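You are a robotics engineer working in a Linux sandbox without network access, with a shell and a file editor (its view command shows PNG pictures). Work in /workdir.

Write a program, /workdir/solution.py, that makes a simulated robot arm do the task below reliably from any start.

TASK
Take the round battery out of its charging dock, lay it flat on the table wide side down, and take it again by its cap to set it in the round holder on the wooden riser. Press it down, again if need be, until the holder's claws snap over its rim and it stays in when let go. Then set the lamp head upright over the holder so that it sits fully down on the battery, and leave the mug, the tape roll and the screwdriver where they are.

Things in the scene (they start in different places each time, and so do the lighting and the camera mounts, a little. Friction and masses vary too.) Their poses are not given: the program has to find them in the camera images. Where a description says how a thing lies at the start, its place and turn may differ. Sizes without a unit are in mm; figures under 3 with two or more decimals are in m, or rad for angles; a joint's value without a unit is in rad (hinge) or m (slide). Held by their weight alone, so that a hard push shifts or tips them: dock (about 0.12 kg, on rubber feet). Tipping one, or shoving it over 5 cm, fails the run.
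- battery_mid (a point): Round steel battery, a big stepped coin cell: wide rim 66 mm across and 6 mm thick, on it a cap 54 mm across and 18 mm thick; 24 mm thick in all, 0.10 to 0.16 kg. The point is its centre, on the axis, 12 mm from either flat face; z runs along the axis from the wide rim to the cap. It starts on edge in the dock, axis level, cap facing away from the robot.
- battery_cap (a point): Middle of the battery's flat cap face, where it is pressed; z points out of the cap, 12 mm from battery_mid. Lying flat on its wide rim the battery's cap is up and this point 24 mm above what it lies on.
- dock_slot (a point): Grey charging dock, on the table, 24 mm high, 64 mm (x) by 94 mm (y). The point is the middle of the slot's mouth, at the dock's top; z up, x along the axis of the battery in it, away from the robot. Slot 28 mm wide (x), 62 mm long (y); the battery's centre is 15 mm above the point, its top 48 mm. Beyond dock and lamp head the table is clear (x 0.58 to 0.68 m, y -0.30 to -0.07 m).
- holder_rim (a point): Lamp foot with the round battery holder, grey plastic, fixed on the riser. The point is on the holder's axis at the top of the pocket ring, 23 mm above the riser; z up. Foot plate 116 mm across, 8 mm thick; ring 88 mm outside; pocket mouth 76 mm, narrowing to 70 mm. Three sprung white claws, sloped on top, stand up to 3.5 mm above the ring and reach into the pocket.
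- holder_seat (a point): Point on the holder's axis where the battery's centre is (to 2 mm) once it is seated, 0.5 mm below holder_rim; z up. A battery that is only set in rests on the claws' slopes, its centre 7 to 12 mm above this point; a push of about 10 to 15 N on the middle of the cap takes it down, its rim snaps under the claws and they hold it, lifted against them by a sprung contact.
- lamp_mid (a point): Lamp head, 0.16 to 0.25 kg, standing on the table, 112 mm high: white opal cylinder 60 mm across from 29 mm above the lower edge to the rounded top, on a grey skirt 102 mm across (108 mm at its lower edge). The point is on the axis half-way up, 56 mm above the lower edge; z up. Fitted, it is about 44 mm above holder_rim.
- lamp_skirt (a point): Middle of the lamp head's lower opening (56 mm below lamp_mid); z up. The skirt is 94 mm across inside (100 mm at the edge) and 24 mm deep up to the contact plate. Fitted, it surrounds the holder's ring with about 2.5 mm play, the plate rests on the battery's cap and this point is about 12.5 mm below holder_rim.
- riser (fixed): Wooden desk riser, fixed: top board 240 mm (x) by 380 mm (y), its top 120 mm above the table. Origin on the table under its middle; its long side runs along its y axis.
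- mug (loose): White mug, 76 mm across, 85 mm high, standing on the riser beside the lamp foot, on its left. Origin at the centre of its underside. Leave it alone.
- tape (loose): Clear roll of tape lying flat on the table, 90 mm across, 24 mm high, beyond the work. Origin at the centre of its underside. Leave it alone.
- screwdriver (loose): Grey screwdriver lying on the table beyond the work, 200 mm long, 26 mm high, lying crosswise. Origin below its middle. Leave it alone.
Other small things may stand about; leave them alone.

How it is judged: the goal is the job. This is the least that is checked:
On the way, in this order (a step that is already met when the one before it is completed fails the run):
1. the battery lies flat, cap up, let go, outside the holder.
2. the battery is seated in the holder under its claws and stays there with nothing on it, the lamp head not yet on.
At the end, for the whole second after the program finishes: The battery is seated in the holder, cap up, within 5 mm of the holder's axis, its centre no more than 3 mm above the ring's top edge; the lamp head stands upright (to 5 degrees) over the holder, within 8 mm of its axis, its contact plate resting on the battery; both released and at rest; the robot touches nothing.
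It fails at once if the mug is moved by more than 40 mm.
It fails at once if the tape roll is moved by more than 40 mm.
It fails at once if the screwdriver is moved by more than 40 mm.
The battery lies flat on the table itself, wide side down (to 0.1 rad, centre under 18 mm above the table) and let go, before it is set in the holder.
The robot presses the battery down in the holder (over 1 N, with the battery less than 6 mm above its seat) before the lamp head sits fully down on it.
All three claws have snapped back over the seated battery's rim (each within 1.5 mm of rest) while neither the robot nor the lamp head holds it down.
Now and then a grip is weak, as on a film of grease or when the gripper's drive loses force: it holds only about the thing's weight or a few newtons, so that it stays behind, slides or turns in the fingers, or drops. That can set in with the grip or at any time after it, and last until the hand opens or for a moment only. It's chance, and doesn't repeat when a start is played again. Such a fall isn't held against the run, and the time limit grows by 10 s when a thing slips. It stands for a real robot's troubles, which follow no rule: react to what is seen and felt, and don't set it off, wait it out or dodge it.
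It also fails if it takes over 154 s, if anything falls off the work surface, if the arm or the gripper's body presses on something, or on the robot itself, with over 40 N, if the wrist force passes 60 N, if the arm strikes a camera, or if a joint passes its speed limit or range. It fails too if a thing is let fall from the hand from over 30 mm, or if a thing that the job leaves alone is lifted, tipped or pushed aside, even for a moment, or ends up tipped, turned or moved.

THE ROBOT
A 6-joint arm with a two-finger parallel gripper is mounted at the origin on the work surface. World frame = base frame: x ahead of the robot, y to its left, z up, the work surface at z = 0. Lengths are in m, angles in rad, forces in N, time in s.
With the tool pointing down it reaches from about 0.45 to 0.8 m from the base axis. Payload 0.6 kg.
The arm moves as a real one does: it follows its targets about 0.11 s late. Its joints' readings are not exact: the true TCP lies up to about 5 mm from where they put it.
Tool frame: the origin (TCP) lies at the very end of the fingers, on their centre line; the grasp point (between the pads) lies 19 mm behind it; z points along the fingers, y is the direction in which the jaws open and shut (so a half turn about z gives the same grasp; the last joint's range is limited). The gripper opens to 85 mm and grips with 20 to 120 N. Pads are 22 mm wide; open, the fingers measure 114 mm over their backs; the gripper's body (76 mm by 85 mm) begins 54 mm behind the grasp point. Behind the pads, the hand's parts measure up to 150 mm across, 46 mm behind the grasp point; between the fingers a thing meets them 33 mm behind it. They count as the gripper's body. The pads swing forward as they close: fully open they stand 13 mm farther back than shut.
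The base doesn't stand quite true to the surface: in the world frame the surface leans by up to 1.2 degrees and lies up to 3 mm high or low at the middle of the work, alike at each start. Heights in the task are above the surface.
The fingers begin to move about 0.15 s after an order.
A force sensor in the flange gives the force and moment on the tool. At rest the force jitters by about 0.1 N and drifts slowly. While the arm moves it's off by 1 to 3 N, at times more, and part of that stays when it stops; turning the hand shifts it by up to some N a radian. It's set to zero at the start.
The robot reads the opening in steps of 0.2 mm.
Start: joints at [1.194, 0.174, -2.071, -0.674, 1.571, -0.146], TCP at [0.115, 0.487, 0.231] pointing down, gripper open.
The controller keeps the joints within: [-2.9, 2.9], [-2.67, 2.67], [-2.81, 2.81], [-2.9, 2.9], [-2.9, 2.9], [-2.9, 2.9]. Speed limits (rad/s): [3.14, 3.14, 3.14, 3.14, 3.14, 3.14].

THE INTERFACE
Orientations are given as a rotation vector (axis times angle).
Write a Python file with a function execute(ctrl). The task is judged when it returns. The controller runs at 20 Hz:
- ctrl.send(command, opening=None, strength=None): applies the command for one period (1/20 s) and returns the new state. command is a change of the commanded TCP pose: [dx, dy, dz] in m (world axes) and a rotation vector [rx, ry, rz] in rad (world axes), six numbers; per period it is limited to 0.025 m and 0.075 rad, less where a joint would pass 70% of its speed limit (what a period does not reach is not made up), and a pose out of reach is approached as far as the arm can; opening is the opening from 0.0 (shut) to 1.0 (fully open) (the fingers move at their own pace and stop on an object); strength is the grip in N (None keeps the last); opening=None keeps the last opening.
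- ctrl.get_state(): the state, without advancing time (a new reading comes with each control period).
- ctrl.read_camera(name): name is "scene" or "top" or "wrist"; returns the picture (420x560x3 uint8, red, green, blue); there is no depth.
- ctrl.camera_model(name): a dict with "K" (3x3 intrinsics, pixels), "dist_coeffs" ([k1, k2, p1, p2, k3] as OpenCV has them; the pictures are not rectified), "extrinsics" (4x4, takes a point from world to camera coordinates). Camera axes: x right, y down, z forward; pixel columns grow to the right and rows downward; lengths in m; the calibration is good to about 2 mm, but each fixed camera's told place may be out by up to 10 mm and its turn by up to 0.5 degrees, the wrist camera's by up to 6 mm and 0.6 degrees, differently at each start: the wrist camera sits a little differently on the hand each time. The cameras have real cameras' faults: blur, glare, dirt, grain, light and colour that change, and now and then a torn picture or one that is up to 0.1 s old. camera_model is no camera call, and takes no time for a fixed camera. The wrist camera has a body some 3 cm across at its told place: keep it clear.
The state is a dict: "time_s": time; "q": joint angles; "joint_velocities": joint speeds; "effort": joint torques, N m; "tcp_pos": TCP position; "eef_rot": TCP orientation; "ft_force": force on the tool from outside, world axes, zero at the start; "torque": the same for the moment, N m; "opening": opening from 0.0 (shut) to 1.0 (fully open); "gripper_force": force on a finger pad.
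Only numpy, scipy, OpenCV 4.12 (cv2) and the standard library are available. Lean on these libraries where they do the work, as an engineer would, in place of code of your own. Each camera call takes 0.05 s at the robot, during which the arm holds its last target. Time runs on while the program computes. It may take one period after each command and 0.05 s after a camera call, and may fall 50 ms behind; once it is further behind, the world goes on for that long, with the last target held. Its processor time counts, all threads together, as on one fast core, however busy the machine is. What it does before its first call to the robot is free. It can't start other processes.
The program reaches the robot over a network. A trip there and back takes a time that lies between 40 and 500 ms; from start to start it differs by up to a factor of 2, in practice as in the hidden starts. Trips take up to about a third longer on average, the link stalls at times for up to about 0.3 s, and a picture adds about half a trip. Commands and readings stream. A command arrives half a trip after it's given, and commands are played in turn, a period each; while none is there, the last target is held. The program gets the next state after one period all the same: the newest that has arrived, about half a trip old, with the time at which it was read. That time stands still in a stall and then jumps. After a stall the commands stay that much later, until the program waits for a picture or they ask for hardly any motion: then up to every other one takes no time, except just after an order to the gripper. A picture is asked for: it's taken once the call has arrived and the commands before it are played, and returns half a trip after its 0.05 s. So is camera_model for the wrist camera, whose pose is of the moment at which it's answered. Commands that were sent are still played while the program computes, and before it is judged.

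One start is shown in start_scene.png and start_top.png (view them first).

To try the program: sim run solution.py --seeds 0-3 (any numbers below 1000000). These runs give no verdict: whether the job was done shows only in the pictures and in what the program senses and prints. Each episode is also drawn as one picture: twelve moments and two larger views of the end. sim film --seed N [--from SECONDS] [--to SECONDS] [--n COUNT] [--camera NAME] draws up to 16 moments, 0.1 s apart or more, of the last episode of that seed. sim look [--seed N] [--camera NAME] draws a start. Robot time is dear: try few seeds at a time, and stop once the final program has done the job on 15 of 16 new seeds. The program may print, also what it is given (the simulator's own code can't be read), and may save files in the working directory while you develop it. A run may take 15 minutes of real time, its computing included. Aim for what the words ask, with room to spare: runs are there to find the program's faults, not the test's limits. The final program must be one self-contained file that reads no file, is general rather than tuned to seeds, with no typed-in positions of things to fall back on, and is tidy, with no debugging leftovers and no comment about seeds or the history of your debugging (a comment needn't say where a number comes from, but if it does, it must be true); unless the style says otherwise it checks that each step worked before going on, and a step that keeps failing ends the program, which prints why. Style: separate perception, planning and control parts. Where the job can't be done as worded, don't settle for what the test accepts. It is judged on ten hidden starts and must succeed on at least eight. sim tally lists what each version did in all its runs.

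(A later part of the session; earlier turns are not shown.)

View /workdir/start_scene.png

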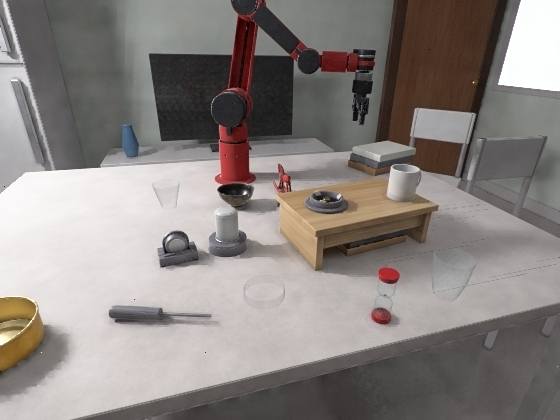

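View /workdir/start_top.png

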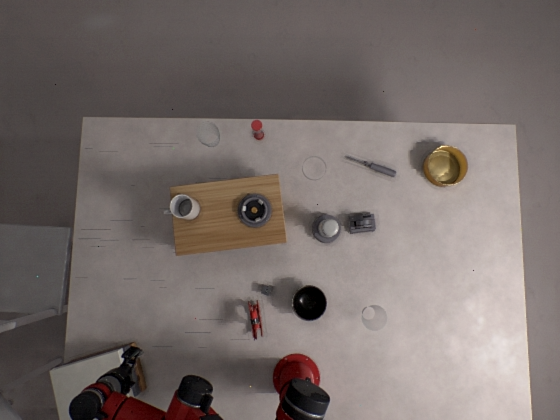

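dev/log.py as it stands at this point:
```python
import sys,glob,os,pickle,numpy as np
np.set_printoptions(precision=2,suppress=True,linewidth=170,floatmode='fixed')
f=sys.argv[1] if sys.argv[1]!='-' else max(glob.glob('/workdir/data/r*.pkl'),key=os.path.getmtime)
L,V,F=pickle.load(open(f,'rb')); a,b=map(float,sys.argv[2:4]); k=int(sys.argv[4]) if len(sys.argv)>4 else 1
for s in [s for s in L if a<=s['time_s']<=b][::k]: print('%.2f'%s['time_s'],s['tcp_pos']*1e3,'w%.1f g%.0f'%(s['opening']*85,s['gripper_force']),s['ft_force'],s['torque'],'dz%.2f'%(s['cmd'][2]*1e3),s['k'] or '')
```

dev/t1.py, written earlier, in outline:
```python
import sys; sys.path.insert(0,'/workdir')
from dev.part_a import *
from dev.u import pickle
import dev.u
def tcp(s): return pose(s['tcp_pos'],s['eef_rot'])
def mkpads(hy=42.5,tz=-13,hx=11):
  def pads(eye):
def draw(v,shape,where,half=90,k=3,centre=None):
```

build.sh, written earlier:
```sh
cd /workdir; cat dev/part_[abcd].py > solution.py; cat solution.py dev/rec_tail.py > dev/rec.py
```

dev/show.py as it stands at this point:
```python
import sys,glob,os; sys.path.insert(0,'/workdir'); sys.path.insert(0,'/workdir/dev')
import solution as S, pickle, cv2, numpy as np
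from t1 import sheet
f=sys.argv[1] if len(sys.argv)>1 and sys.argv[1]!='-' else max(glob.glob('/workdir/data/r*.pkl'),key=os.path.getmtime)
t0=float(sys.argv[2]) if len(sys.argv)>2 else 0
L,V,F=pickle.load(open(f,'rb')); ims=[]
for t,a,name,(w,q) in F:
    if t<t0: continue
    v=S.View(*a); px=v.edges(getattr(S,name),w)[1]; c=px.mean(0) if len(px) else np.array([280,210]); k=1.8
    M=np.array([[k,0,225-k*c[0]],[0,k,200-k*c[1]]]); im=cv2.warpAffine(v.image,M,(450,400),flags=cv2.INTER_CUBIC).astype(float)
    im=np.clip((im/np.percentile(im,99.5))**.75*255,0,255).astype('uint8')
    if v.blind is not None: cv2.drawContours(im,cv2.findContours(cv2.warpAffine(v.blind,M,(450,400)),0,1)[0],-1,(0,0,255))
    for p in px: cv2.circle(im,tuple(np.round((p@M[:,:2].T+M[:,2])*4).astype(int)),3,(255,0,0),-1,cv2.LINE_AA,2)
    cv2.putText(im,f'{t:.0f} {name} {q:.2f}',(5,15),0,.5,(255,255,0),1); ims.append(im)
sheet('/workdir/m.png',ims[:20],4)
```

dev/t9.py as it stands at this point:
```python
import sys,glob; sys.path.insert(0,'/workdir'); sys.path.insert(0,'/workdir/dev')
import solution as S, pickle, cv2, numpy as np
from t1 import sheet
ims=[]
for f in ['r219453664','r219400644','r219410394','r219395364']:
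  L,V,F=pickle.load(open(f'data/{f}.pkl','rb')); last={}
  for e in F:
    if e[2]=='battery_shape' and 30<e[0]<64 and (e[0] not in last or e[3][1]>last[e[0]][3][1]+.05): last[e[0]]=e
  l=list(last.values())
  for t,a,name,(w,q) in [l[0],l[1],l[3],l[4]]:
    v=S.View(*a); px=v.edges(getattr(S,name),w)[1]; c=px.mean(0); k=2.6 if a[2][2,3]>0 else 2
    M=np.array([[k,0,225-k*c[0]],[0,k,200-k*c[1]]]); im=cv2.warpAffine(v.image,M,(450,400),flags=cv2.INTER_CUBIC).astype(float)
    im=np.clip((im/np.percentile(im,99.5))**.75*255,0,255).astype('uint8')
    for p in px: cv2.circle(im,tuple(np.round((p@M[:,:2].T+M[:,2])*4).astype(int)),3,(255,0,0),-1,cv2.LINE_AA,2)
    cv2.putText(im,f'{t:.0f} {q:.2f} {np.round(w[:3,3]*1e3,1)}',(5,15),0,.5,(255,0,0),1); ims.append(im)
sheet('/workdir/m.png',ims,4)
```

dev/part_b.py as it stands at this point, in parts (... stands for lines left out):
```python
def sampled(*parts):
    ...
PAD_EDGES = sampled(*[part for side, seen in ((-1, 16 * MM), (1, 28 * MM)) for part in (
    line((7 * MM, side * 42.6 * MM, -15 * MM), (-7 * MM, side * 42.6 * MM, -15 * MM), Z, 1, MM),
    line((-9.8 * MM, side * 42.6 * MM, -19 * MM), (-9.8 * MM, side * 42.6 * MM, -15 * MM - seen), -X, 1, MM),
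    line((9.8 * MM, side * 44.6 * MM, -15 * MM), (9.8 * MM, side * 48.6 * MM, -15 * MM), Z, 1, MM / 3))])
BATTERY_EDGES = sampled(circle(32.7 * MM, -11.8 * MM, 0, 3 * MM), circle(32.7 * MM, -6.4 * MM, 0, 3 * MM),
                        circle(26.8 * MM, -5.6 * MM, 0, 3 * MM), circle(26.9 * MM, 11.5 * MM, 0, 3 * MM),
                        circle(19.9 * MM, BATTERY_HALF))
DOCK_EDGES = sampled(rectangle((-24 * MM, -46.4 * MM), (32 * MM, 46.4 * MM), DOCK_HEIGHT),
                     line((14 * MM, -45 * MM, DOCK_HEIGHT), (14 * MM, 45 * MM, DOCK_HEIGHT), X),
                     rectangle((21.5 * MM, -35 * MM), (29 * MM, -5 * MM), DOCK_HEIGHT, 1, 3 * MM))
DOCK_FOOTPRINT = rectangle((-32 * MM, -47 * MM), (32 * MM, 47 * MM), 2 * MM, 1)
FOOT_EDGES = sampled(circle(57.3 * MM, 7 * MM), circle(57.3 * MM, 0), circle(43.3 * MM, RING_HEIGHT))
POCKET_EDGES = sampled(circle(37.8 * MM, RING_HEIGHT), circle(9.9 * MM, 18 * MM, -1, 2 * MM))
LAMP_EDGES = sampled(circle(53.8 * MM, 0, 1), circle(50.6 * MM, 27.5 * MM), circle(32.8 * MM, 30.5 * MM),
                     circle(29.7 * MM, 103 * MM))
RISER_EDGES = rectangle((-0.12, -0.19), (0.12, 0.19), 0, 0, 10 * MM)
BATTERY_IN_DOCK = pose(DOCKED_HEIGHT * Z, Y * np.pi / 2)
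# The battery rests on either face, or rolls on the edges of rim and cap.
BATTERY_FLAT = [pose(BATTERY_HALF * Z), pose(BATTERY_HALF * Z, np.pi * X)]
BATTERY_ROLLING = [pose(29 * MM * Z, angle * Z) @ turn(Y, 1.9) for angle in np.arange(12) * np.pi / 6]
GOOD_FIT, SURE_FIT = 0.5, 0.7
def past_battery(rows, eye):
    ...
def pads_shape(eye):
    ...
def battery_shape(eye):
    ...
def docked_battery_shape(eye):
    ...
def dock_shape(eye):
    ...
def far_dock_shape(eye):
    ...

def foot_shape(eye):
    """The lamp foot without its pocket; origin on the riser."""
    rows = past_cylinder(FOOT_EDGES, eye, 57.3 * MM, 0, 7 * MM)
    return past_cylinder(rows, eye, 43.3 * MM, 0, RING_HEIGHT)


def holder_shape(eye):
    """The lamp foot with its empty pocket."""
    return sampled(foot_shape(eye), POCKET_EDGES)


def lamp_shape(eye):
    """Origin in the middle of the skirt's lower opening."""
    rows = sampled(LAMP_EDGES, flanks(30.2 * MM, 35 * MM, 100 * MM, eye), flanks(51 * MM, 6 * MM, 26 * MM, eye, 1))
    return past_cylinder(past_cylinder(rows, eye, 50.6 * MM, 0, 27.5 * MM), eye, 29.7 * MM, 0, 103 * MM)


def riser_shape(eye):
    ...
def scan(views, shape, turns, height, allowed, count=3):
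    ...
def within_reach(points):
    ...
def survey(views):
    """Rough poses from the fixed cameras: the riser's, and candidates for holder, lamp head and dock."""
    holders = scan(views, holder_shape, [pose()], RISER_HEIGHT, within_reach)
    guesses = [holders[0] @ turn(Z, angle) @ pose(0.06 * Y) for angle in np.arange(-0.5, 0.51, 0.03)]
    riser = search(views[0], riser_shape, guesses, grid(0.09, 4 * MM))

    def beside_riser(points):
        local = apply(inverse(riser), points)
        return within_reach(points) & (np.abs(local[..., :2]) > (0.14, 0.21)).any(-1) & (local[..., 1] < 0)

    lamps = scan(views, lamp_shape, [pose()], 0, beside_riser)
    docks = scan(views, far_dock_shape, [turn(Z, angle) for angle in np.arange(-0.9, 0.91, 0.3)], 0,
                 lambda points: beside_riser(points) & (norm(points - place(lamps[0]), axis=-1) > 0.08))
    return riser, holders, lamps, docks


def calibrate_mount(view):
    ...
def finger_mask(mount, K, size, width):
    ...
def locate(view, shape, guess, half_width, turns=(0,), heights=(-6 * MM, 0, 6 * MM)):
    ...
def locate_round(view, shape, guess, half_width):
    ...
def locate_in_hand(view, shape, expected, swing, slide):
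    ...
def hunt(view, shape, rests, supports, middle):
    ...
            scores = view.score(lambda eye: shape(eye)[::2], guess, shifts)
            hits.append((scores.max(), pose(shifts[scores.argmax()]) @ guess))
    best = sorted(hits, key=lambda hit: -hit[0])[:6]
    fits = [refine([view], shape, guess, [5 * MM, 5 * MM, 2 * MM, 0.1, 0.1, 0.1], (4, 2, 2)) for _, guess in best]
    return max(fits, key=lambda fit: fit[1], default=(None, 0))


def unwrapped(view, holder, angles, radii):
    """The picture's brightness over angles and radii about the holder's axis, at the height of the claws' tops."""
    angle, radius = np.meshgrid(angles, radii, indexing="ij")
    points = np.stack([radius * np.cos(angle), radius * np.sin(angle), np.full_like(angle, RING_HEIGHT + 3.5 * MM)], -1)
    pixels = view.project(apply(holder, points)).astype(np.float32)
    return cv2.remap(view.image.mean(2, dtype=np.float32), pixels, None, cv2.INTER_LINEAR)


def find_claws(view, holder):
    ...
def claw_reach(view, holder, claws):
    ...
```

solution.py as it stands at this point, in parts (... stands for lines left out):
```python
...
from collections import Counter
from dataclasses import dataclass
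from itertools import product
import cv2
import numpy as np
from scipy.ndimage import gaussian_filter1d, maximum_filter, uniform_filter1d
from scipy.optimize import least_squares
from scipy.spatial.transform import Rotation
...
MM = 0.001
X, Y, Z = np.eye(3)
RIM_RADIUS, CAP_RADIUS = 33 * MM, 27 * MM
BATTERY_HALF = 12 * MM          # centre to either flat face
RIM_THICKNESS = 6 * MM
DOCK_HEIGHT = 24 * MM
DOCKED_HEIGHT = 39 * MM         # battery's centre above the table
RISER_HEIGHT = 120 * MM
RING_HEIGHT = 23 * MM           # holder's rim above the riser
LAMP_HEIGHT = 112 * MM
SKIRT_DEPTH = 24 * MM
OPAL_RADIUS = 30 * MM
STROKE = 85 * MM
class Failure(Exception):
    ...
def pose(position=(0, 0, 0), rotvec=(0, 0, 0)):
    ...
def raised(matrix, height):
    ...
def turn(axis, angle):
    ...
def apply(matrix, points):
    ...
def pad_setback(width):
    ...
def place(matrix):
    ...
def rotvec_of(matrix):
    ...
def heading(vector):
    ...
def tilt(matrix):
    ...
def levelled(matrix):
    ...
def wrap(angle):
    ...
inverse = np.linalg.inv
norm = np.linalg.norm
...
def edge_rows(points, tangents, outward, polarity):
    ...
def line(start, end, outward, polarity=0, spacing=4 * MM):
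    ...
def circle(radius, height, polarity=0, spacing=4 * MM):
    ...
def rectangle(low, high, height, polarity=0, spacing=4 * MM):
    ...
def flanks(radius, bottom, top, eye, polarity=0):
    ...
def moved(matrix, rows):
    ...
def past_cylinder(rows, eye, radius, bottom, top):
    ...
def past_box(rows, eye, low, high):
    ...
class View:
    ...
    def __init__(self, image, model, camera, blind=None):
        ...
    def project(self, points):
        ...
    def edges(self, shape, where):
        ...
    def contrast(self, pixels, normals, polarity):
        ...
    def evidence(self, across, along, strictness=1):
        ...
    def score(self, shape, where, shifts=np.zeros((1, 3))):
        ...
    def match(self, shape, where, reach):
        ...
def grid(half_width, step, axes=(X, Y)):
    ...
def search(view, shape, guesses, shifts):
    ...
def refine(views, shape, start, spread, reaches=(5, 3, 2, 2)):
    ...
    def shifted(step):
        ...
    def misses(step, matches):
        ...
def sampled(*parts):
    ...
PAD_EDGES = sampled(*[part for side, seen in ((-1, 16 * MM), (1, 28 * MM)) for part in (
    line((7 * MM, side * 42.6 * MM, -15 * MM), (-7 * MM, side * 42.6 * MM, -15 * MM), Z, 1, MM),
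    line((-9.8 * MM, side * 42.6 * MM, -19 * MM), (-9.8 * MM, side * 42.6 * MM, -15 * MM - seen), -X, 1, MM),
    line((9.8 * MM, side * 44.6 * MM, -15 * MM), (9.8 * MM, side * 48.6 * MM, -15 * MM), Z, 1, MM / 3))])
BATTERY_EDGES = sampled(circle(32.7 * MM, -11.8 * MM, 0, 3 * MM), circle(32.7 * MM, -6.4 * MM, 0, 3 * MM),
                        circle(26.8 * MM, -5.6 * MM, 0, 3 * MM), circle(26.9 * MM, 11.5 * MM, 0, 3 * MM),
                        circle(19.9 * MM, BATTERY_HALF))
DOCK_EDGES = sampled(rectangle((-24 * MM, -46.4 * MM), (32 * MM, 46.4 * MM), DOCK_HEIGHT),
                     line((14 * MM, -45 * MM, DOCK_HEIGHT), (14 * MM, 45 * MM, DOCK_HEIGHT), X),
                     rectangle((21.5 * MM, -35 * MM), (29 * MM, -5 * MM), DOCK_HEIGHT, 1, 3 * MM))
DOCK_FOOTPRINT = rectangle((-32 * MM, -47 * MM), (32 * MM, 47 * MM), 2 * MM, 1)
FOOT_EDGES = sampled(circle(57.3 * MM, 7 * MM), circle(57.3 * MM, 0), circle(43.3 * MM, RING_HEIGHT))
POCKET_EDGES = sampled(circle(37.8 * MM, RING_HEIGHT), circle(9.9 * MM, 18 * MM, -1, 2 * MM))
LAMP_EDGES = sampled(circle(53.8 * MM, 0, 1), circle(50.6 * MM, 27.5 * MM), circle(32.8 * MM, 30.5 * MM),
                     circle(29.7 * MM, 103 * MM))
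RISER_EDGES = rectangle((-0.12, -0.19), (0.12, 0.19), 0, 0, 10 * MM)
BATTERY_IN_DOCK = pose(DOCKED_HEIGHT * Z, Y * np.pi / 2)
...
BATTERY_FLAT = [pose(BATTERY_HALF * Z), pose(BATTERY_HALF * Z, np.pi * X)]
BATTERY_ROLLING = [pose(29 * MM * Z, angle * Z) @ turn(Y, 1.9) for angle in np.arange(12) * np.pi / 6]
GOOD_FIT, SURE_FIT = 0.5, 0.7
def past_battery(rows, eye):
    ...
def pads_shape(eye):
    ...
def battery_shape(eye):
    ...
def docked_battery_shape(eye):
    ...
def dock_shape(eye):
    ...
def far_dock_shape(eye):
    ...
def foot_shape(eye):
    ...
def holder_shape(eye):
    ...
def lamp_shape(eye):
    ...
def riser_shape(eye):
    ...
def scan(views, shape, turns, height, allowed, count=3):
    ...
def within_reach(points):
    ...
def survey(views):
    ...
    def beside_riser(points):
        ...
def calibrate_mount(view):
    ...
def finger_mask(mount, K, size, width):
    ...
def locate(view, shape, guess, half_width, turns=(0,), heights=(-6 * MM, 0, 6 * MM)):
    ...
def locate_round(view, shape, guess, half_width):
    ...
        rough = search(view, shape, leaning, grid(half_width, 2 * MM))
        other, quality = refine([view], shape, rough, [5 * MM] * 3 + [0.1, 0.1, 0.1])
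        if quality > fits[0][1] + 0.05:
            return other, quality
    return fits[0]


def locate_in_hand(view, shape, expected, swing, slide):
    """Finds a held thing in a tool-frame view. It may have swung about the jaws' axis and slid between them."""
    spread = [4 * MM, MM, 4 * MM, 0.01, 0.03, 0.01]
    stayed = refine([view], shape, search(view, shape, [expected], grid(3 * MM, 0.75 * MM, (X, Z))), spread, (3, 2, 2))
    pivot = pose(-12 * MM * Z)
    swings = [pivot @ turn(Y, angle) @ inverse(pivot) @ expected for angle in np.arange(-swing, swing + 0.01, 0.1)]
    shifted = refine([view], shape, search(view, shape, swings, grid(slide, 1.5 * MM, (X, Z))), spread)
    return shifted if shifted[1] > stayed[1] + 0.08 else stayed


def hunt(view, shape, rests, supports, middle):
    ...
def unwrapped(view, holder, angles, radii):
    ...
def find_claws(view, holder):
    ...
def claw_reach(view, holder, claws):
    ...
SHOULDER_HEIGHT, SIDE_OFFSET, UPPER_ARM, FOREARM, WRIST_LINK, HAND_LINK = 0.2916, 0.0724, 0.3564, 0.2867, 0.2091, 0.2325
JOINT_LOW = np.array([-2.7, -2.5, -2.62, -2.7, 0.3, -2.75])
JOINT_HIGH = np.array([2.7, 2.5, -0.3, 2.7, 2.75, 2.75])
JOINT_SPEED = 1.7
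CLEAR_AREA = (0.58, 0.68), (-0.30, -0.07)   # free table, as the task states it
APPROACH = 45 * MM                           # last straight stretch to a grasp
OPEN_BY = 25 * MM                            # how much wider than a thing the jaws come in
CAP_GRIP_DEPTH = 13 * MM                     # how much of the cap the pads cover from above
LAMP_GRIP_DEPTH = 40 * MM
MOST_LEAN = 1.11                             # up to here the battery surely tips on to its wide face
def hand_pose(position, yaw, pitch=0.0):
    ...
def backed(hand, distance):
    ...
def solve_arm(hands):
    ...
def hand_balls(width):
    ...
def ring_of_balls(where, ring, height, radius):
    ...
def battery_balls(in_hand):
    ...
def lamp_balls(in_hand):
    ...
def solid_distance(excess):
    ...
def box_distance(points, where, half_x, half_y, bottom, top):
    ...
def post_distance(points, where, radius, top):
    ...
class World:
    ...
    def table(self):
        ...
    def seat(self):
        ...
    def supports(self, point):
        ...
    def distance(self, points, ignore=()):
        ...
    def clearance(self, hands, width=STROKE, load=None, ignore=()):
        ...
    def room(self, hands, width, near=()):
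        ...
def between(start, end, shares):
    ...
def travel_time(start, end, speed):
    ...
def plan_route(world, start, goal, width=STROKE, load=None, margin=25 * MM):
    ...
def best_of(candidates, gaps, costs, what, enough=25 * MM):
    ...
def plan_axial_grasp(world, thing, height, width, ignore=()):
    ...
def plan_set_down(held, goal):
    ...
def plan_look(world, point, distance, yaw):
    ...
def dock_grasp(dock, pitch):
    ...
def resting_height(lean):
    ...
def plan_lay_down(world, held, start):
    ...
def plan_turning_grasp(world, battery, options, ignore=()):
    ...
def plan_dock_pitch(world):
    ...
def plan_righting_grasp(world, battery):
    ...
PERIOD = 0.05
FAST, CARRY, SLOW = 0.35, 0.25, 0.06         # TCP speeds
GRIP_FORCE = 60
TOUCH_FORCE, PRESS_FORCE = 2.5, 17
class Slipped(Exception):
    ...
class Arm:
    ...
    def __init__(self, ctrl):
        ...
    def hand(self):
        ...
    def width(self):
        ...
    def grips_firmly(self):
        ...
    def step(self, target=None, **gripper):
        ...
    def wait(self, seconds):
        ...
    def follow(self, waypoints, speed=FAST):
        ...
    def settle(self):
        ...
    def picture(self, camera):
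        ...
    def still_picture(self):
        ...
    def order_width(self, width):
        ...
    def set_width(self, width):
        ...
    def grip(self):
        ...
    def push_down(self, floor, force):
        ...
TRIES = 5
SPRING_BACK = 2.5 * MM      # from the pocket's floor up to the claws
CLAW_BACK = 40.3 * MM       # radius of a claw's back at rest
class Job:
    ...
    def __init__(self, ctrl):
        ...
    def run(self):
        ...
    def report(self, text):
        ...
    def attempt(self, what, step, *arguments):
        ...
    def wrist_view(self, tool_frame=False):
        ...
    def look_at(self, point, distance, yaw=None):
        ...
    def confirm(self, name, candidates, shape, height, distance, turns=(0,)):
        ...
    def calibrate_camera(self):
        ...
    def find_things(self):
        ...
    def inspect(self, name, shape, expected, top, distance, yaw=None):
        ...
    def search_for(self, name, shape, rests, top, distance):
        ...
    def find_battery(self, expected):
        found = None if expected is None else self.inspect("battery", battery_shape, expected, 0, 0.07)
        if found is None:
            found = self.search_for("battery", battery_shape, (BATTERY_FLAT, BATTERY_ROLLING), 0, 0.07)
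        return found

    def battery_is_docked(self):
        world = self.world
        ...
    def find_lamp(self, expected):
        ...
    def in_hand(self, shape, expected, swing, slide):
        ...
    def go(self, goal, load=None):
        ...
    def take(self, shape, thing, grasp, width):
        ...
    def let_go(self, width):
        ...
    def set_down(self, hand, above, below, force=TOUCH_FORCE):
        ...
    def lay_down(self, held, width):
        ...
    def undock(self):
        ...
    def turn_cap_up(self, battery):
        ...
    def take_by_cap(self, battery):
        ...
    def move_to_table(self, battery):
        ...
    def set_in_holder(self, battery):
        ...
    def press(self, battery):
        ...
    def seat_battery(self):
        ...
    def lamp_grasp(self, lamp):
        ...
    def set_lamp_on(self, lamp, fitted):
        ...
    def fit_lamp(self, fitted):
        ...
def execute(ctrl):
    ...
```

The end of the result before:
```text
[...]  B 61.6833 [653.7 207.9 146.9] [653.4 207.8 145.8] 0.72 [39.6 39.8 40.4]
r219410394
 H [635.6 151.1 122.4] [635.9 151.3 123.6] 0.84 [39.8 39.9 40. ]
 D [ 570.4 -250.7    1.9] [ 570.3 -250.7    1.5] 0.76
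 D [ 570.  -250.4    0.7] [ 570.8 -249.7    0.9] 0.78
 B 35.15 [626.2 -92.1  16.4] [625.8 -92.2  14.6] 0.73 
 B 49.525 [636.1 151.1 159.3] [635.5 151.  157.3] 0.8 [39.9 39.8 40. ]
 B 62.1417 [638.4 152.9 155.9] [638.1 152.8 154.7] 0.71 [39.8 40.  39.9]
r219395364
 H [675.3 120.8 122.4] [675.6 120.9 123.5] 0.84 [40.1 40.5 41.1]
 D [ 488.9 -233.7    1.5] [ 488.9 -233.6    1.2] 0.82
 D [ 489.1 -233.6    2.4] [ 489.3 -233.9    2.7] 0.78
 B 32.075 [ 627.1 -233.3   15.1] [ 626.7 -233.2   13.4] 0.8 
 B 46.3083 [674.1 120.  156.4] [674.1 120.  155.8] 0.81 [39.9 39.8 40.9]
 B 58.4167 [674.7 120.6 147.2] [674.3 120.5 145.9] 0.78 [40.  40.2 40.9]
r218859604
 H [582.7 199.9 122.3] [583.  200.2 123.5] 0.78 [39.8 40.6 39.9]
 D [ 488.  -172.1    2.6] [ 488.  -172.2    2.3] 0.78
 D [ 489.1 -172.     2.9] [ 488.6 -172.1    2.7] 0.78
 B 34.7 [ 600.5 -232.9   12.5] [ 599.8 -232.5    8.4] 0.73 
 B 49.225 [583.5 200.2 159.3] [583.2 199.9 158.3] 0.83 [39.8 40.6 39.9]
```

```bash
cd /workdir; python3 - <<'E'
s=open('dev/part_d.py').read()
s=s.replace('''(BATTERY_FLAT, BATTERY_ROLLING), 0, 0.07)
        return found
''','''(BATTERY_FLAT, BATTERY_ROLLING), 0, 0.07)
        if np.sin(tilt(found)) < 0.1:
            found = rest_on(self.view, battery_shape, found, np.add(self.world.supports(place(found)), BATTERY_HALF))
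        return found
''')
open('dev/part_d.py','w').write(s)
s=open('dev/part_b.py').read()
s=s.replace('''def locate_in_hand''','''def rest_on(view, shape, found, heights):
    """One view tells distance poorly: moves a pose along its line of sight to about the nearest likely height."""
    error = min(found[2, 3] - heights, key=abs)
    if abs(error) > 7 * MM:
        return found
    sight = place(found) - place(view.camera)
    found = pose(sight / sight[2] * (np.clip(error, -1.5 * MM, 1.5 * MM) - error)) @ found
    return refine([view], shape, found, [2 * MM, 2 * MM, 0, 0, 0, 0], (2, 2))[0]


def locate_in_hand''')
open('dev/part_b.py','w').write(s)
E
cat > dev/inj_tail.py <<'E'


_go = Job.go; _count = Counter()
def go(self, goal, load=None):
    what = __import__('sys')._getframe(1).f_code.co_name
    if load is None: return _go(self, goal, load)
    _count[what] += 1
    frac = DROPS.get((what, _count[what]))
    if frac is None: return _go(self, goal, load)
    arm = self.arm; a = place(arm.target); total = norm((place(goal) - a)[:2]); st = {'n': None}; w = arm.width
    def step(target=None, **g):
        if st['n'] is None and norm((place(arm.target) - a)[:2]) >= frac * total:
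            st['n'] = 0; g = dict(opening=(w + 7 * MM) / STROKE); print('   INJECT', what, place(arm.target))
        elif st['n'] is not None:
            st['n'] += 1
            if st['n'] == 6: g = dict(opening=0.0); del arm.step
        Arm.step(arm, target, **g)
    arm.step = step
    _go(self, goal, load)
Job.go = go
E
sh dev/build.sh
mk(){ (cat solution.py; echo "DROPS = $2"; cat dev/inj_tail.py dev/rec_tail.py) > dev/inj$1.py; }
mk A "{('lay_down',1):.3}"; mk B "{('lay_down',1):.6,('set_in_holder',1):.8,('set_lamp_on',1):.3}"; mk C "{('lay_down',1):.0,('set_lamp_on',1):.75}"
sim run dev/injA.py --seeds 6 > a.log & sim run dev/injB.py --seeds 8 > b.log &  sim run dev/injC.py --seeds 11 > c.log; wait; cat a.log b.log c.log
```

```text
seed 6: ran (96.65 s, 5.46 s of it while the program computed)
  peaks (forces smoothed over 0.04 s; joint_speed as a share of its limit): {'wrist_N': 24.64, 'joint_speed': 0.4}
  printed:
      10.7 s  holder at [0.567 0.259 0.124], fit 0.77
      13.4 s  lamp head at [ 0.538 -0.027  0.003], fit 0.78
      16.0 s  dock at [ 0.398 -0.248  0.002], fit 0.75
      16.0 s  take the battery from the dock and lay it down
      23.8 s  in hand: 0.6 mm and 0.02 rad off, fit 0.65, grip 62 N
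       INJECT lay_down [ 0.462 -0.242  0.084]
      26.5 s  it slipped out of the hand
      34.8 s  battery at [ 0.479 -0.25   0.011], tilt 0.07, fit 0.74
      34.8 s  set the battery in the holder
      39.9 s  in hand: 0.8 mm and 0.04 rad off, fit 0.68, grip 64 N
      44.8 s  in hand: 0.7 mm and 0.01 rad off, fit 0.78, grip 64 N
      49.7 s  set down +0.8 mm from the expected height, 2.5 N
      53.2 s  battery at [0.567 0.259 0.158], tilt 0.01, fit 0.84
      53.2 s  press the battery down
      64.0 s  pressed with 17.1 N to -1.1 mm
      71.0 s  it stays down, claws [-0.7  0.1 -0.4] mm out
      73.7 s  lamp head at [ 0.538 -0.026  0.004], tilt 0.01, fit 0.81
      73.7 s  set the lamp head on
      78.4 s  in hand: 1.4 mm and 0.02 rad off, fit 0.67, grip 65 N
      82.5 s  in hand: 0.6 mm and 0.02 rad off, fit 0.76, grip 65 N
      91.4 s  set down +0.1 mm from the expected height, 5.5 N
      94.9 s  lamp head at [0.568 0.259 0.138], tilt 0.01, fit 0.65
      94.9 s  done
    /workdir/data/r219653497.pkl
seed 6 drawn, picture: /workdir/pics/film_30_6.png
1 run
seed 8: ran (49.73 s, 5.37 s of it while the program computed)
  peaks (forces smoothed over 0.04 s; joint_speed as a share of its limit): {'wrist_N': 5.94, 'joint_speed': 0.5}
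  printed:
      10.5 s  holder at [0.494 0.31  0.125], fit 0.85
      14.4 s  lamp head at [ 0.577 -0.417  0.001], fit 0.85
      17.2 s  dock at [ 0.449 -0.092  0.001], fit 0.80
      17.2 s  take the battery from the dock and lay it down
      24.9 s  in hand: 1.0 mm and 0.01 rad off, fit 0.70, grip 62 N
       INJECT lay_down [ 0.542 -0.088  0.085]
      29.1 s  it slipped out of the hand
      37.4 s  battery at [ 0.557 -0.096  0.014], tilt 0.03, fit 0.78
      37.4 s  set the battery in the holder
      42.1 s  in hand: 1.4 mm and 0.00 rad off, fit 0.70, grip 65 N
      43.2 s  it slipped out of the hand
      48.1 s  battery at [ 0.554 -0.102 -0.003], tilt 2.90, fit 0.80
      48.1 s  turn the battery cap up
    Stopped: the hand has no room to take the battery and lay it down.
    /workdir/data/r219618887.pkl
seed 8 drawn, picture: /workdir/pics/film_32_8.png
1 run
seed 11: ran (147.28 s, 5.93 s of it while the program computed)
  peaks (forces smoothed over 0.04 s; joint_speed as a share of its limit): {'wrist_N': 23.41, 'joint_speed': 0.48}
  printed:
       8.9 s  holder at [0.499 0.203 0.124], fit 0.83
      12.4 s  lamp head at [ 0.411 -0.441 -0.001], fit 0.80
      14.8 s  dock at [ 0.523 -0.213 -0.   ], fit 0.79
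      14.8 s  take the battery from the dock and lay it down
      21.7 s  in hand: 1.0 mm and 0.01 rad off, fit 0.67, grip 62 N
       INJECT lay_down [ 0.525 -0.212  0.068]
      23.4 s  it slipped out of the hand
      26.6 s  take the battery from the dock and lay it down
      32.0 s  the grip is weak, gripping again
      34.9 s  in hand: 2.3 mm and 0.01 rad off, fit 0.70, grip 62 N
      38.8 s  in hand: 2.0 mm and 0.00 rad off, fit 0.78, grip 63 N
      42.1 s  set down -0.4 mm from the expected height, 2.8 N
      46.0 s  battery at [ 0.65  -0.282  0.013], tilt 0.04, fit 0.70
      46.0 s  set the battery in the holder
      50.4 s  in hand: 3.9 mm and 0.01 rad off, fit 0.65, grip 64 N
      55.0 s  in hand: 4.1 mm and 0.01 rad off, fit 0.78, grip 64 N
      58.1 s  set down +3.5 mm from the expected height, 2.5 N
      61.1 s  battery at [0.498 0.202 0.158], tilt 0.07, fit 0.78
      61.1 s  press the battery down
      69.3 s  pressed with 17.1 N to -0.7 mm
      75.2 s  it stays down, claws [-0.5  0.  -0.4] mm out
      78.5 s  lamp head at [ 0.411 -0.441  0.001], tilt 0.01, fit 0.81
      78.5 s  set the lamp head on
      81.8 s  the grip is weak, gripping again
      83.6 s  the grip is weak, gripping again
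      86.5 s  in hand: 0.4 mm and 0.00 rad off, fit 0.68, grip 65 N
       INJECT set_lamp_on [0.478 0.05  0.229]
      90.6 s  it slipped out of the hand
      95.3 s  lamp head at [0.481 0.079 0.124], tilt 0.02, fit 0.72
      95.3 s  set the lamp head on
      99.8 s  in hand: 0.6 mm and 0.01 rad off, fit 0.72, grip 64 N
     102.5 s  in hand: 0.8 mm and 0.01 rad off, fit 0.78, grip 64 N
     110.0 s  set down -1.7 mm from the expected height, 5.9 N
     113.1 s  lamp head at [0.503 0.205 0.141], tilt 0.02, fit 0.77
     113.1 s  set the lamp head on
     117.7 s  in hand: 4.7 mm and 0.02 rad off, fit 0.58, grip 67 N
     119.9 s  in hand: 5.4 mm and 0.01 rad off, fit 0.67, grip 67 N
     126.4 s  set down +2.3 mm from the expected height, 5.1 N
     129.5 s  lamp head at [0.503 0.205 0.141], tilt 0.02, fit 0.77
     129.5 s  set the lamp head on
     134.0 s  in hand: 4.4 mm and 0.02 rad off, fit 0.56, grip 67 N
     136.2 s  in hand: 5.2 mm and 0.01 rad off, fit 0.66, grip 67 N
     142.5 s  set down +2.4 mm from the expected height, 5.1 N
     145.6 s  lamp head at [0.503 0.206 0.141], tilt 0.02, fit 0.78
     145.6 s  done
    /workdir/data/r219704022.pkl
seed 11 drawn, picture: /workdir/pics/film_31_11.png
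1 run
```

```bash
cd /workdir; python3 dev/log.py data/r219618887.pkl 40 43.3 2; python3 dev/show.py data/r219618887.pkl 42.5; cp m.png m1.png; cat > dev/t9.py <<'E'
import sys,glob; sys.path.insert(0,'/workdir'); sys.path.insert(0,'/workdir/dev')
import solution as S, pickle, cv2, numpy as np
from t1 import sheet
ims=[]
for f,t0 in [('r219704022',96),('r219653497',92),('r219395364',81)]:
  L,V,F=pickle.load(open(f'data/{f}.pkl','rb')); last={}
  for e in F:
    if t0<e[0]<121 and (e[0] not in last or e[3][1]>last[e[0]][3][1]+.05): last[e[0]]=e
  for t,a,name,(w,q) in list(last.values())[:4]:
    v=S.View(*a); px=v.edges(getattr(S,name),w)[1]; c=px.mean(0); k=2.6 if a[2][2,3]>0 else 2
    M=np.array([[k,0,300-k*c[0]],[0,k,280-k*c[1]]]); im=cv2.warpAffine(v.image,M,(600,560),flags=cv2.INTER_CUBIC).astype(float)
    im=np.clip((im/np.percentile(im,99.5))**.75*255,0,255).astype('uint8')
    for p in px: cv2.circle(im,tuple(np.round((p@M[:,:2].T+M[:,2])*4).astype(int)),3,(255,0,0),-1,cv2.LINE_AA,2)
    cv2.putText(im,f'{t:.0f} {q:.2f} {np.round(w[:3,3]*1e3,1)}',(5,15),0,.5,(255,0,0),1); ims.append(im)
sheet('/workdir/m.png',ims,3)
E
python3 dev/t9.py
```

View /workdir/m1.png

View /workdir/m.png

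```text
40.00 [556.31 -95.38   9.09] w79.1 g0 [-1.25  6.77 -0.21] [-0.01 -0.00 -0.08] dz0.00 
40.12 [556.91 -95.57   9.57] w68.7 g0 [-0.90  6.60  0.21] [-0.02 -0.01 -0.07] dz0.00 
40.20 [556.77 -95.58   9.44] w56.8 g0 [-1.19  6.57 -0.11] [-0.02  0.01 -0.07] dz0.00 
40.30 [557.76 -95.78  10.19] w51.3 g65 [-0.20  6.56  3.05] [ 0.06 -0.06 -0.07] dz0.00 
40.37 [557.58 -95.85  10.19] w51.3 g65 [-1.96  6.28  3.92] [ 0.02  0.14 -0.05] dz0.00 
40.50 [557.58 -95.84  10.19] w51.3 g65 [-1.70  6.24  2.15] [ 0.00  0.07 -0.07] dz0.00 
40.61 [557.58 -95.84  10.19] w51.3 g65 [-1.45  6.40  2.72] [ 0.01 -0.01 -0.06] dz1.00 
40.69 [557.57 -95.84  10.19] w51.3 g65 [-0.90  6.50  2.61] [-0.03 -0.10 -0.07] dz2.25 
40.82 [557.49 -95.79  10.19] w51.3 g65 [-0.67  6.41  3.18] [-0.01 -0.13 -0.07] dz0.75 
40.91 [557.44 -95.77  10.18] w51.3 g65 [-0.51  6.43  3.72] [ 0.00 -0.15 -0.08] dz0.00 
41.00 [557.39 -95.74  10.18] w51.3 g65 [-0.30  6.50  4.18] [-0.02 -0.17 -0.08] dz0.00 
41.12 [557.34 -95.72  10.17] w51.3 g65 [-0.26  6.46  4.98] [-0.01 -0.20 -0.06] dz0.00 
41.22 [556.57 -95.50  10.19] w51.3 g65 [-0.27  6.52  2.58] [-0.04 -0.17 -0.06] dz0.00 
42.12 [556.36 -95.45  17.13] w51.3 g65 [-1.67  6.97 -1.44] [-0.00  0.01 -0.06] dz0.00 
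42.26 [556.49 -95.49  17.24] w51.3 g65 [-1.68  6.66 -1.48] [-0.01  0.01 -0.06] dz0.77 
42.37 [556.53 -95.50  17.28] w51.3 g65 [-1.48  6.92 -1.24] [-0.03  0.00 -0.07] dz2.66 
42.47 [556.56 -95.52  17.31] w51.3 g65 [-1.50  6.60 -1.28] [-0.02 -0.00 -0.07] dz3.56 
42.56 [556.58 -95.52  17.32] w51.3 g65 [-1.44  6.87 -1.35] [-0.02  0.00 -0.08] dz2.43 
42.66 [556.60 -95.52  17.35] w53.2 g12 [-1.67  6.81 -1.57] [-0.01  0.01 -0.09] dz0.58 
42.73 [556.61 -95.53  17.36] w53.2 g9 [-1.38  6.83 -1.20] [-0.02  0.01 -0.05] dz0.18 
42.85 [556.89 -95.60  18.24] w53.0 g7 [-1.61  7.18 -1.19] [-0.00  0.04 -0.06] dz2.14 
42.92 [557.04 -95.68  20.40] w52.4 g11 [-1.05  6.99 -2.58] [-0.02  0.01 -0.07] dz6.25 
43.00 [557.89 -95.72  25.21] w44.5 g0 [-0.92  8.12  0.39] [ 0.08 -0.05 -0.08] dz10.36 
43.14 [557.43 -95.65  33.71] w22.3 g0 [-2.09  7.34 -0.02] [ 0.01  0.02 -0.06] dz12.32 
43.26 [557.59 -95.89  37.90] w3.6 g0 [-1.20  6.74  0.25] [-0.03  0.01 -0.08] dz0.18
```

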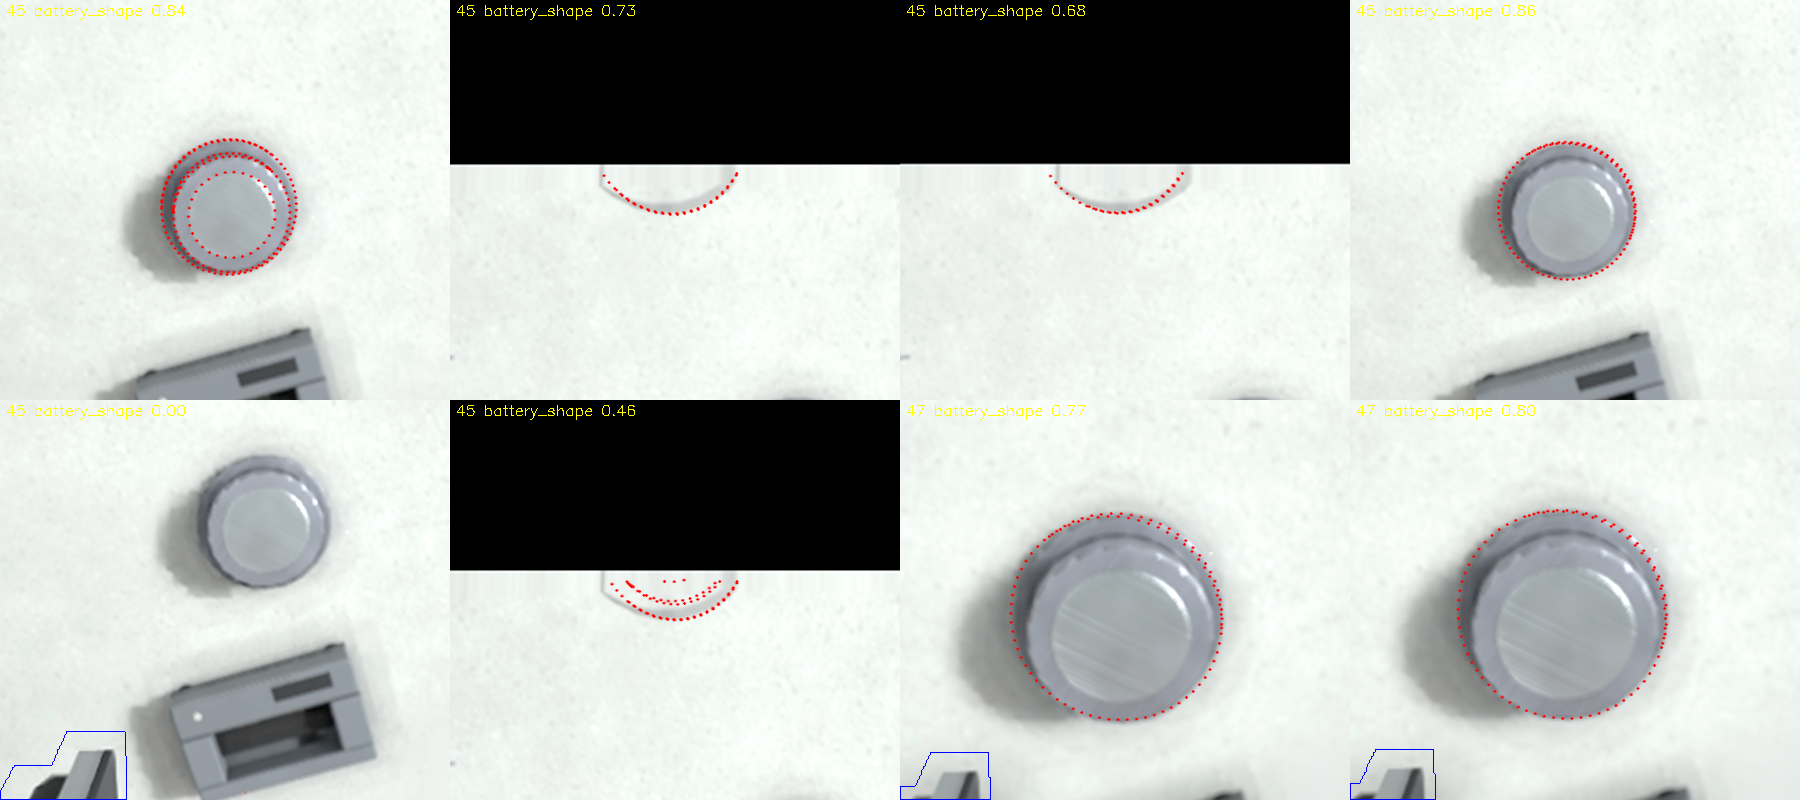

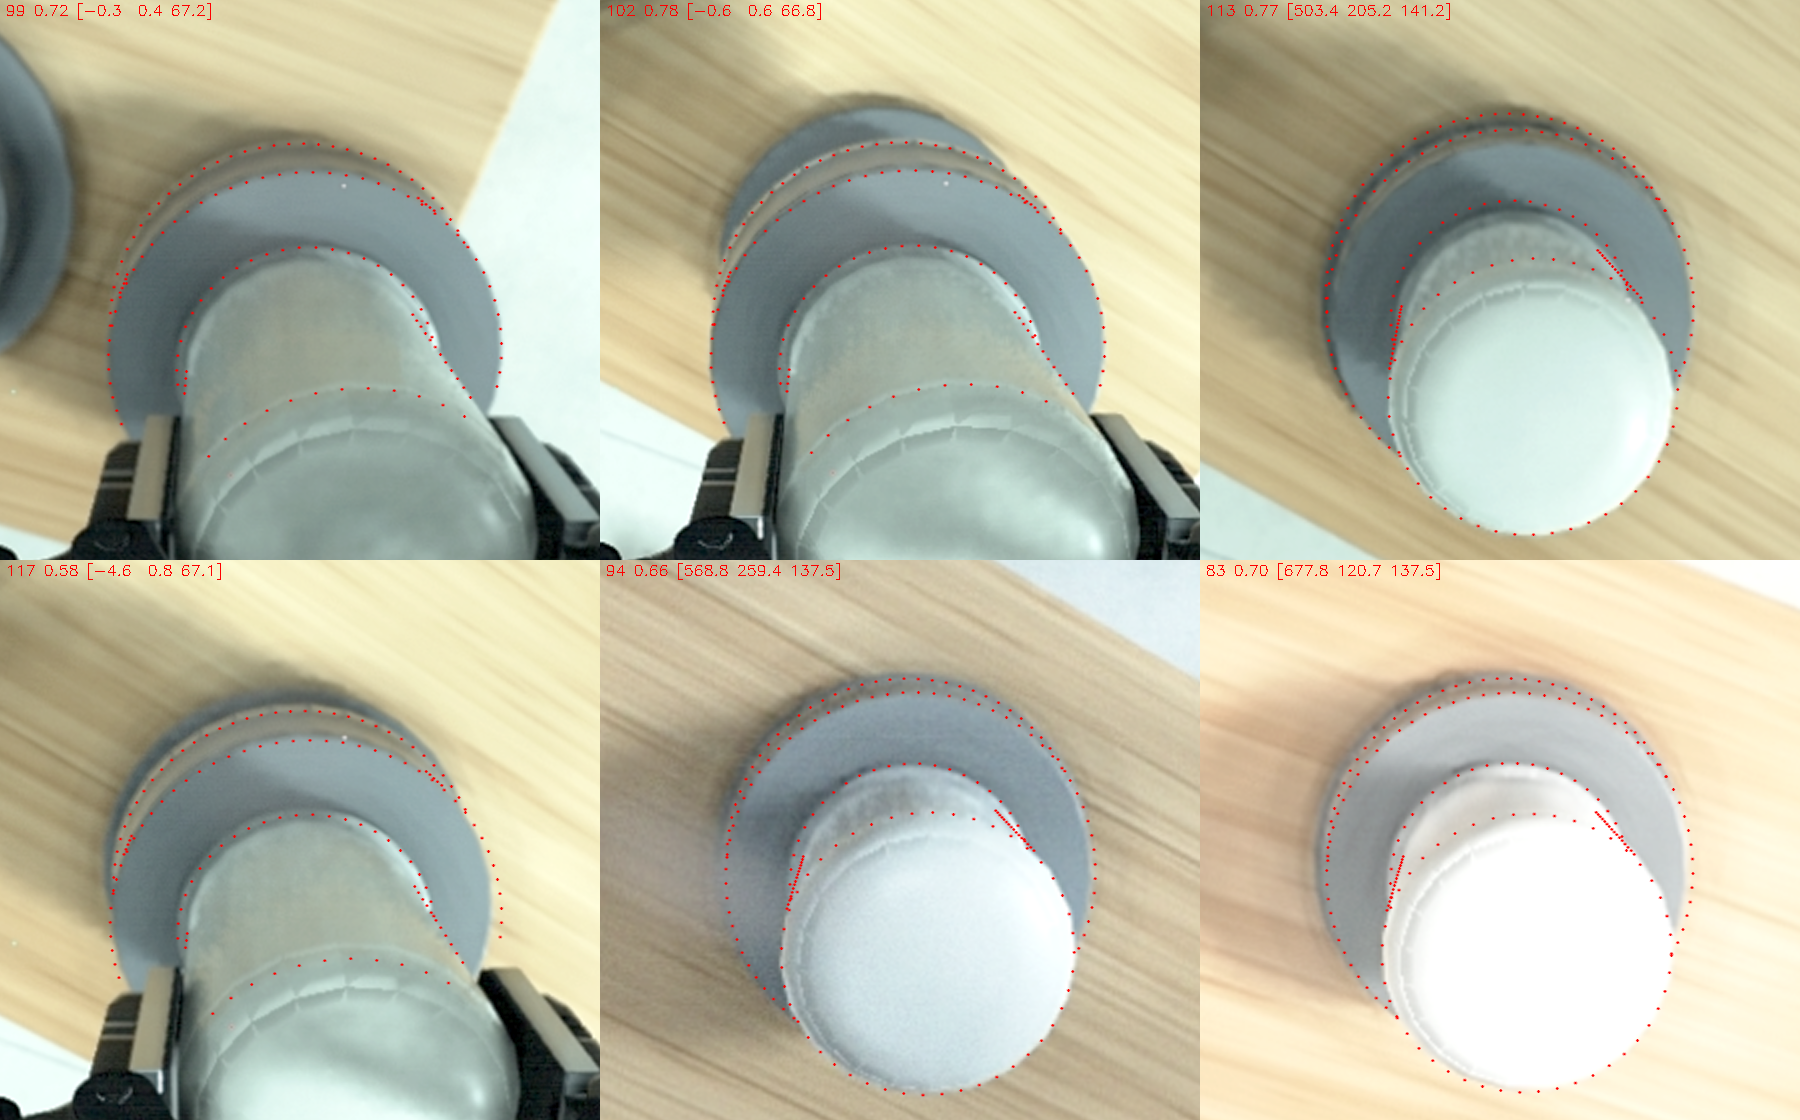

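```bash
cd /workdir; python3 - <<'E'
s=open('dev/part_b.py').read()
i=s.index('def hunt');j=s.index('def unwrapped')
s=s[:i]+'''def hunt(view, shape, rests, supports, middle, tiles):
    """Looks for a dropped thing in a square of tiles round a point. Returns the best pose and its quality.

    rests are the ways it can lie on a surface; supports gives the surfaces' heights near a point.
    """
    step = 2.5 * norm(middle - place(view.camera)) / view.K[0, 0]
    shifts, hits = grid(10 * step, step), []
    for spot in grid(21 * step * (tiles // 2), 21 * step) + middle:
        for height, rest in product(supports(spot), rests):
            guess = pose((*spot[:2], height)) @ rest
            scores = view.score(lambda eye: shape(eye)[::2], guess, shifts)
            hits.append((scores.max(), pose(shifts[scores.argmax()]) @ guess))
    best = sorted(hits, key=lambda hit: -hit[0])[:10]
    fits = [refine([view], shape, guess, [5 * MM, 5 * MM, MM, 0.1, 0.1, 0.1], (4, 2, 2)) for _, guess in best]
    # A bare outline fits any round thing, so the pose that explains the most edges wins.
    return max(fits, key=lambda fit: (fit[1] - 0.45) * len(view.edges(shape, fit[0])[0]))


'''+s[j:]
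s=s.replace('''LAMP_EDGES = sampled(circle(53.8 * MM, 0, 1), circle(50.6 * MM, 27.5 * MM), circle(32.8 * MM, 30.5 * MM),
                     circle(29.7 * MM, 103 * MM))''','''LAMP_EDGES = sampled(circle(53.8 * MM, 0, 1), circle(50.6 * MM, 27.5 * MM), circle(32.8 * MM, 30.5 * MM),
                     circle(29.7 * MM, 103 * MM))''')
open('dev/part_b.py','w').write(s)
E
sh dev/build.sh; cat > dev/t11.py <<'E'
import sys,glob; sys.path.insert(0,'/workdir')
from solution import *
import pickle
np.set_printoptions(precision=1,suppress=True,linewidth=190)
def upper(eye):
    r=lamp_shape(eye); return r[r[:,2]>.02]
def combo(eye):
    f=moved(pose(-.0135*Z),FOOT_EDGES); f=f[f[:,2]<0]
    f=past_cylinder(past_cylinder(past_cylinder(f,eye,.0573,-.0135,-.0065),eye,.0506,0,.0275),eye,.0297,0,.103)
    f=past_cylinder(f,eye,.0538,0,.002)
    return sampled(upper(eye),f)
for f in sorted(glob.glob('data/r2*.pkl')):
  L,V,F=pickle.load(open(f,'rb')); seen=set()
  for t,a,n,(w,q) in F:
    if n=='holder_shape': hw,q=locate(View(*a),holder_shape,w,.01)
    if t in seen or n!='lamp_shape' or norm(place(w)-place(hw))>.03: continue
    seen.add(t); v=View(*a); e=raised(hw,.0125); o=[]
    for sh in (lamp_shape,upper,combo):
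        r=locate_round(v,sh,e,.014); o+=[(place(r[0])-place(e))*1e3,round(tilt(r[0]),2),round(r[1],2),'|']
    r=refine([v],upper,e,[.003]*3+[.02]*3,(3,2,2)); o+=[(place(r[0])-place(e))*1e3,round(tilt(r[0]),2),round(r[1],2)]
    print(f[-9:-4],round(t),*o)
E
OMP_NUM_THREADS=1 python3 dev/t11.py
```

```text
95364 83 [1.8 0.  1.7] 0.01 0.69 | [1.9 0.6 1.2] 0.01 0.79 | [1.4 0.7 1.2] 0.02 0.81 | [ 1.6  1.2 -2.1] 0.02 0.79
00644 85 [ 0.3  0.1 -0.9] 0.01 0.71 | [ 0.5  0.4 -0.9] 0.01 0.79 | [ 0.5  0.4 -0.9] 0.01 0.81 | [ 0.6  0.5 -1.2] 0.01 0.79
10394 98 [ 0.6 -1.1 -0.5] 0.01 0.71 | [ 0.7 -1.  -0.5] 0.01 0.84 | [ 0.4 -0.8 -0.7] 0.01 0.84 | [ 1.  -1.  -1.1] 0.01 0.82
53664 82 [-0.1 -1.1  1.1] 0.01 0.7 | [ 0.1 -0.8  1.1] 0.0 0.78 | [ 0.5 -0.3  1. ] 0.01 0.8 | [ 0.2 -0.7  0.9] 0.0 0.78
53664 98 [ 0.5 -0.8  1.4] 0.01 0.72 | [ 0.7 -0.4  1.3] 0.0 0.78 | [ 0.9 -0.   1.3] 0.01 0.81 | [ 0.7 -0.4  1.2] 0.0 0.78
53664 114 [ 0.1 -0.6  0.8] 0.0 0.69 | [ 0.4 -0.3  0.7] 0.0 0.78 | [0.6 0.  0.8] 0.01 0.79 | [ 0.4 -0.2  0.8] 0.0 0.77
53664 132 [ 1.1 -0.5  1.4] 0.01 0.68 | [ 1.4 -0.2  1.3] 0.0 0.77 | [1.3 0.  1.3] 0.01 0.79 | [1.7 0.  0.3] 0.01 0.79
53664 148 [ 0.4 -0.5  1. ] 0.0 0.71 | [ 0.7 -0.3  1. ] 0.0 0.79 | [0.9 0.1 0.9] 0.01 0.82 | [ 0.7 -0.2  0.9] 0.0 0.8
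53497 94 [ 1.2 -0.   1.2] 0.01 0.66 | [1.  0.3 0.9] 0.01 0.75 | [0.2 0.5 0.6] 0.02 0.75 | [ 1.1  0.7 -0.8] 0.01 0.76
04022 93 [  7.9   0.2 -14.5] 0.0 0.64 | [ 7.7  6.5 -2.8] 0.02 0.7 | [2.5 0.4 9.2] 0.19 0.74 | [ 0.8 -0.5 -0.4] 0.02 0.48
04022 113 [4.5 2.2 6. ] 0.02 0.74 | [ 1.5 -0.9  0.6] 0.0 0.82 | [ 0.8 -0.8  0.8] 0.01 0.83 | [ 1.6 -0.8 -0. ] 0.0 0.82
04022 129 [4.4 2.1 4.3] 0.02 0.79 | [ 1.5 -0.5 -0.3] 0.0 0.83 | [ 0.7 -0.5  0.5] 0.01 0.84 | [ 1.6 -0.4 -0.5] 0.01 0.82
04022 145 [4.7 1.5 4.3] 0.02 0.75 | [ 1.5 -0.5  0.7] 0.0 0.82 | [ 0.9 -0.4  1. ] 0.01 0.84 | [ 1.7 -0.3  0.1] 0.0 0.82
```

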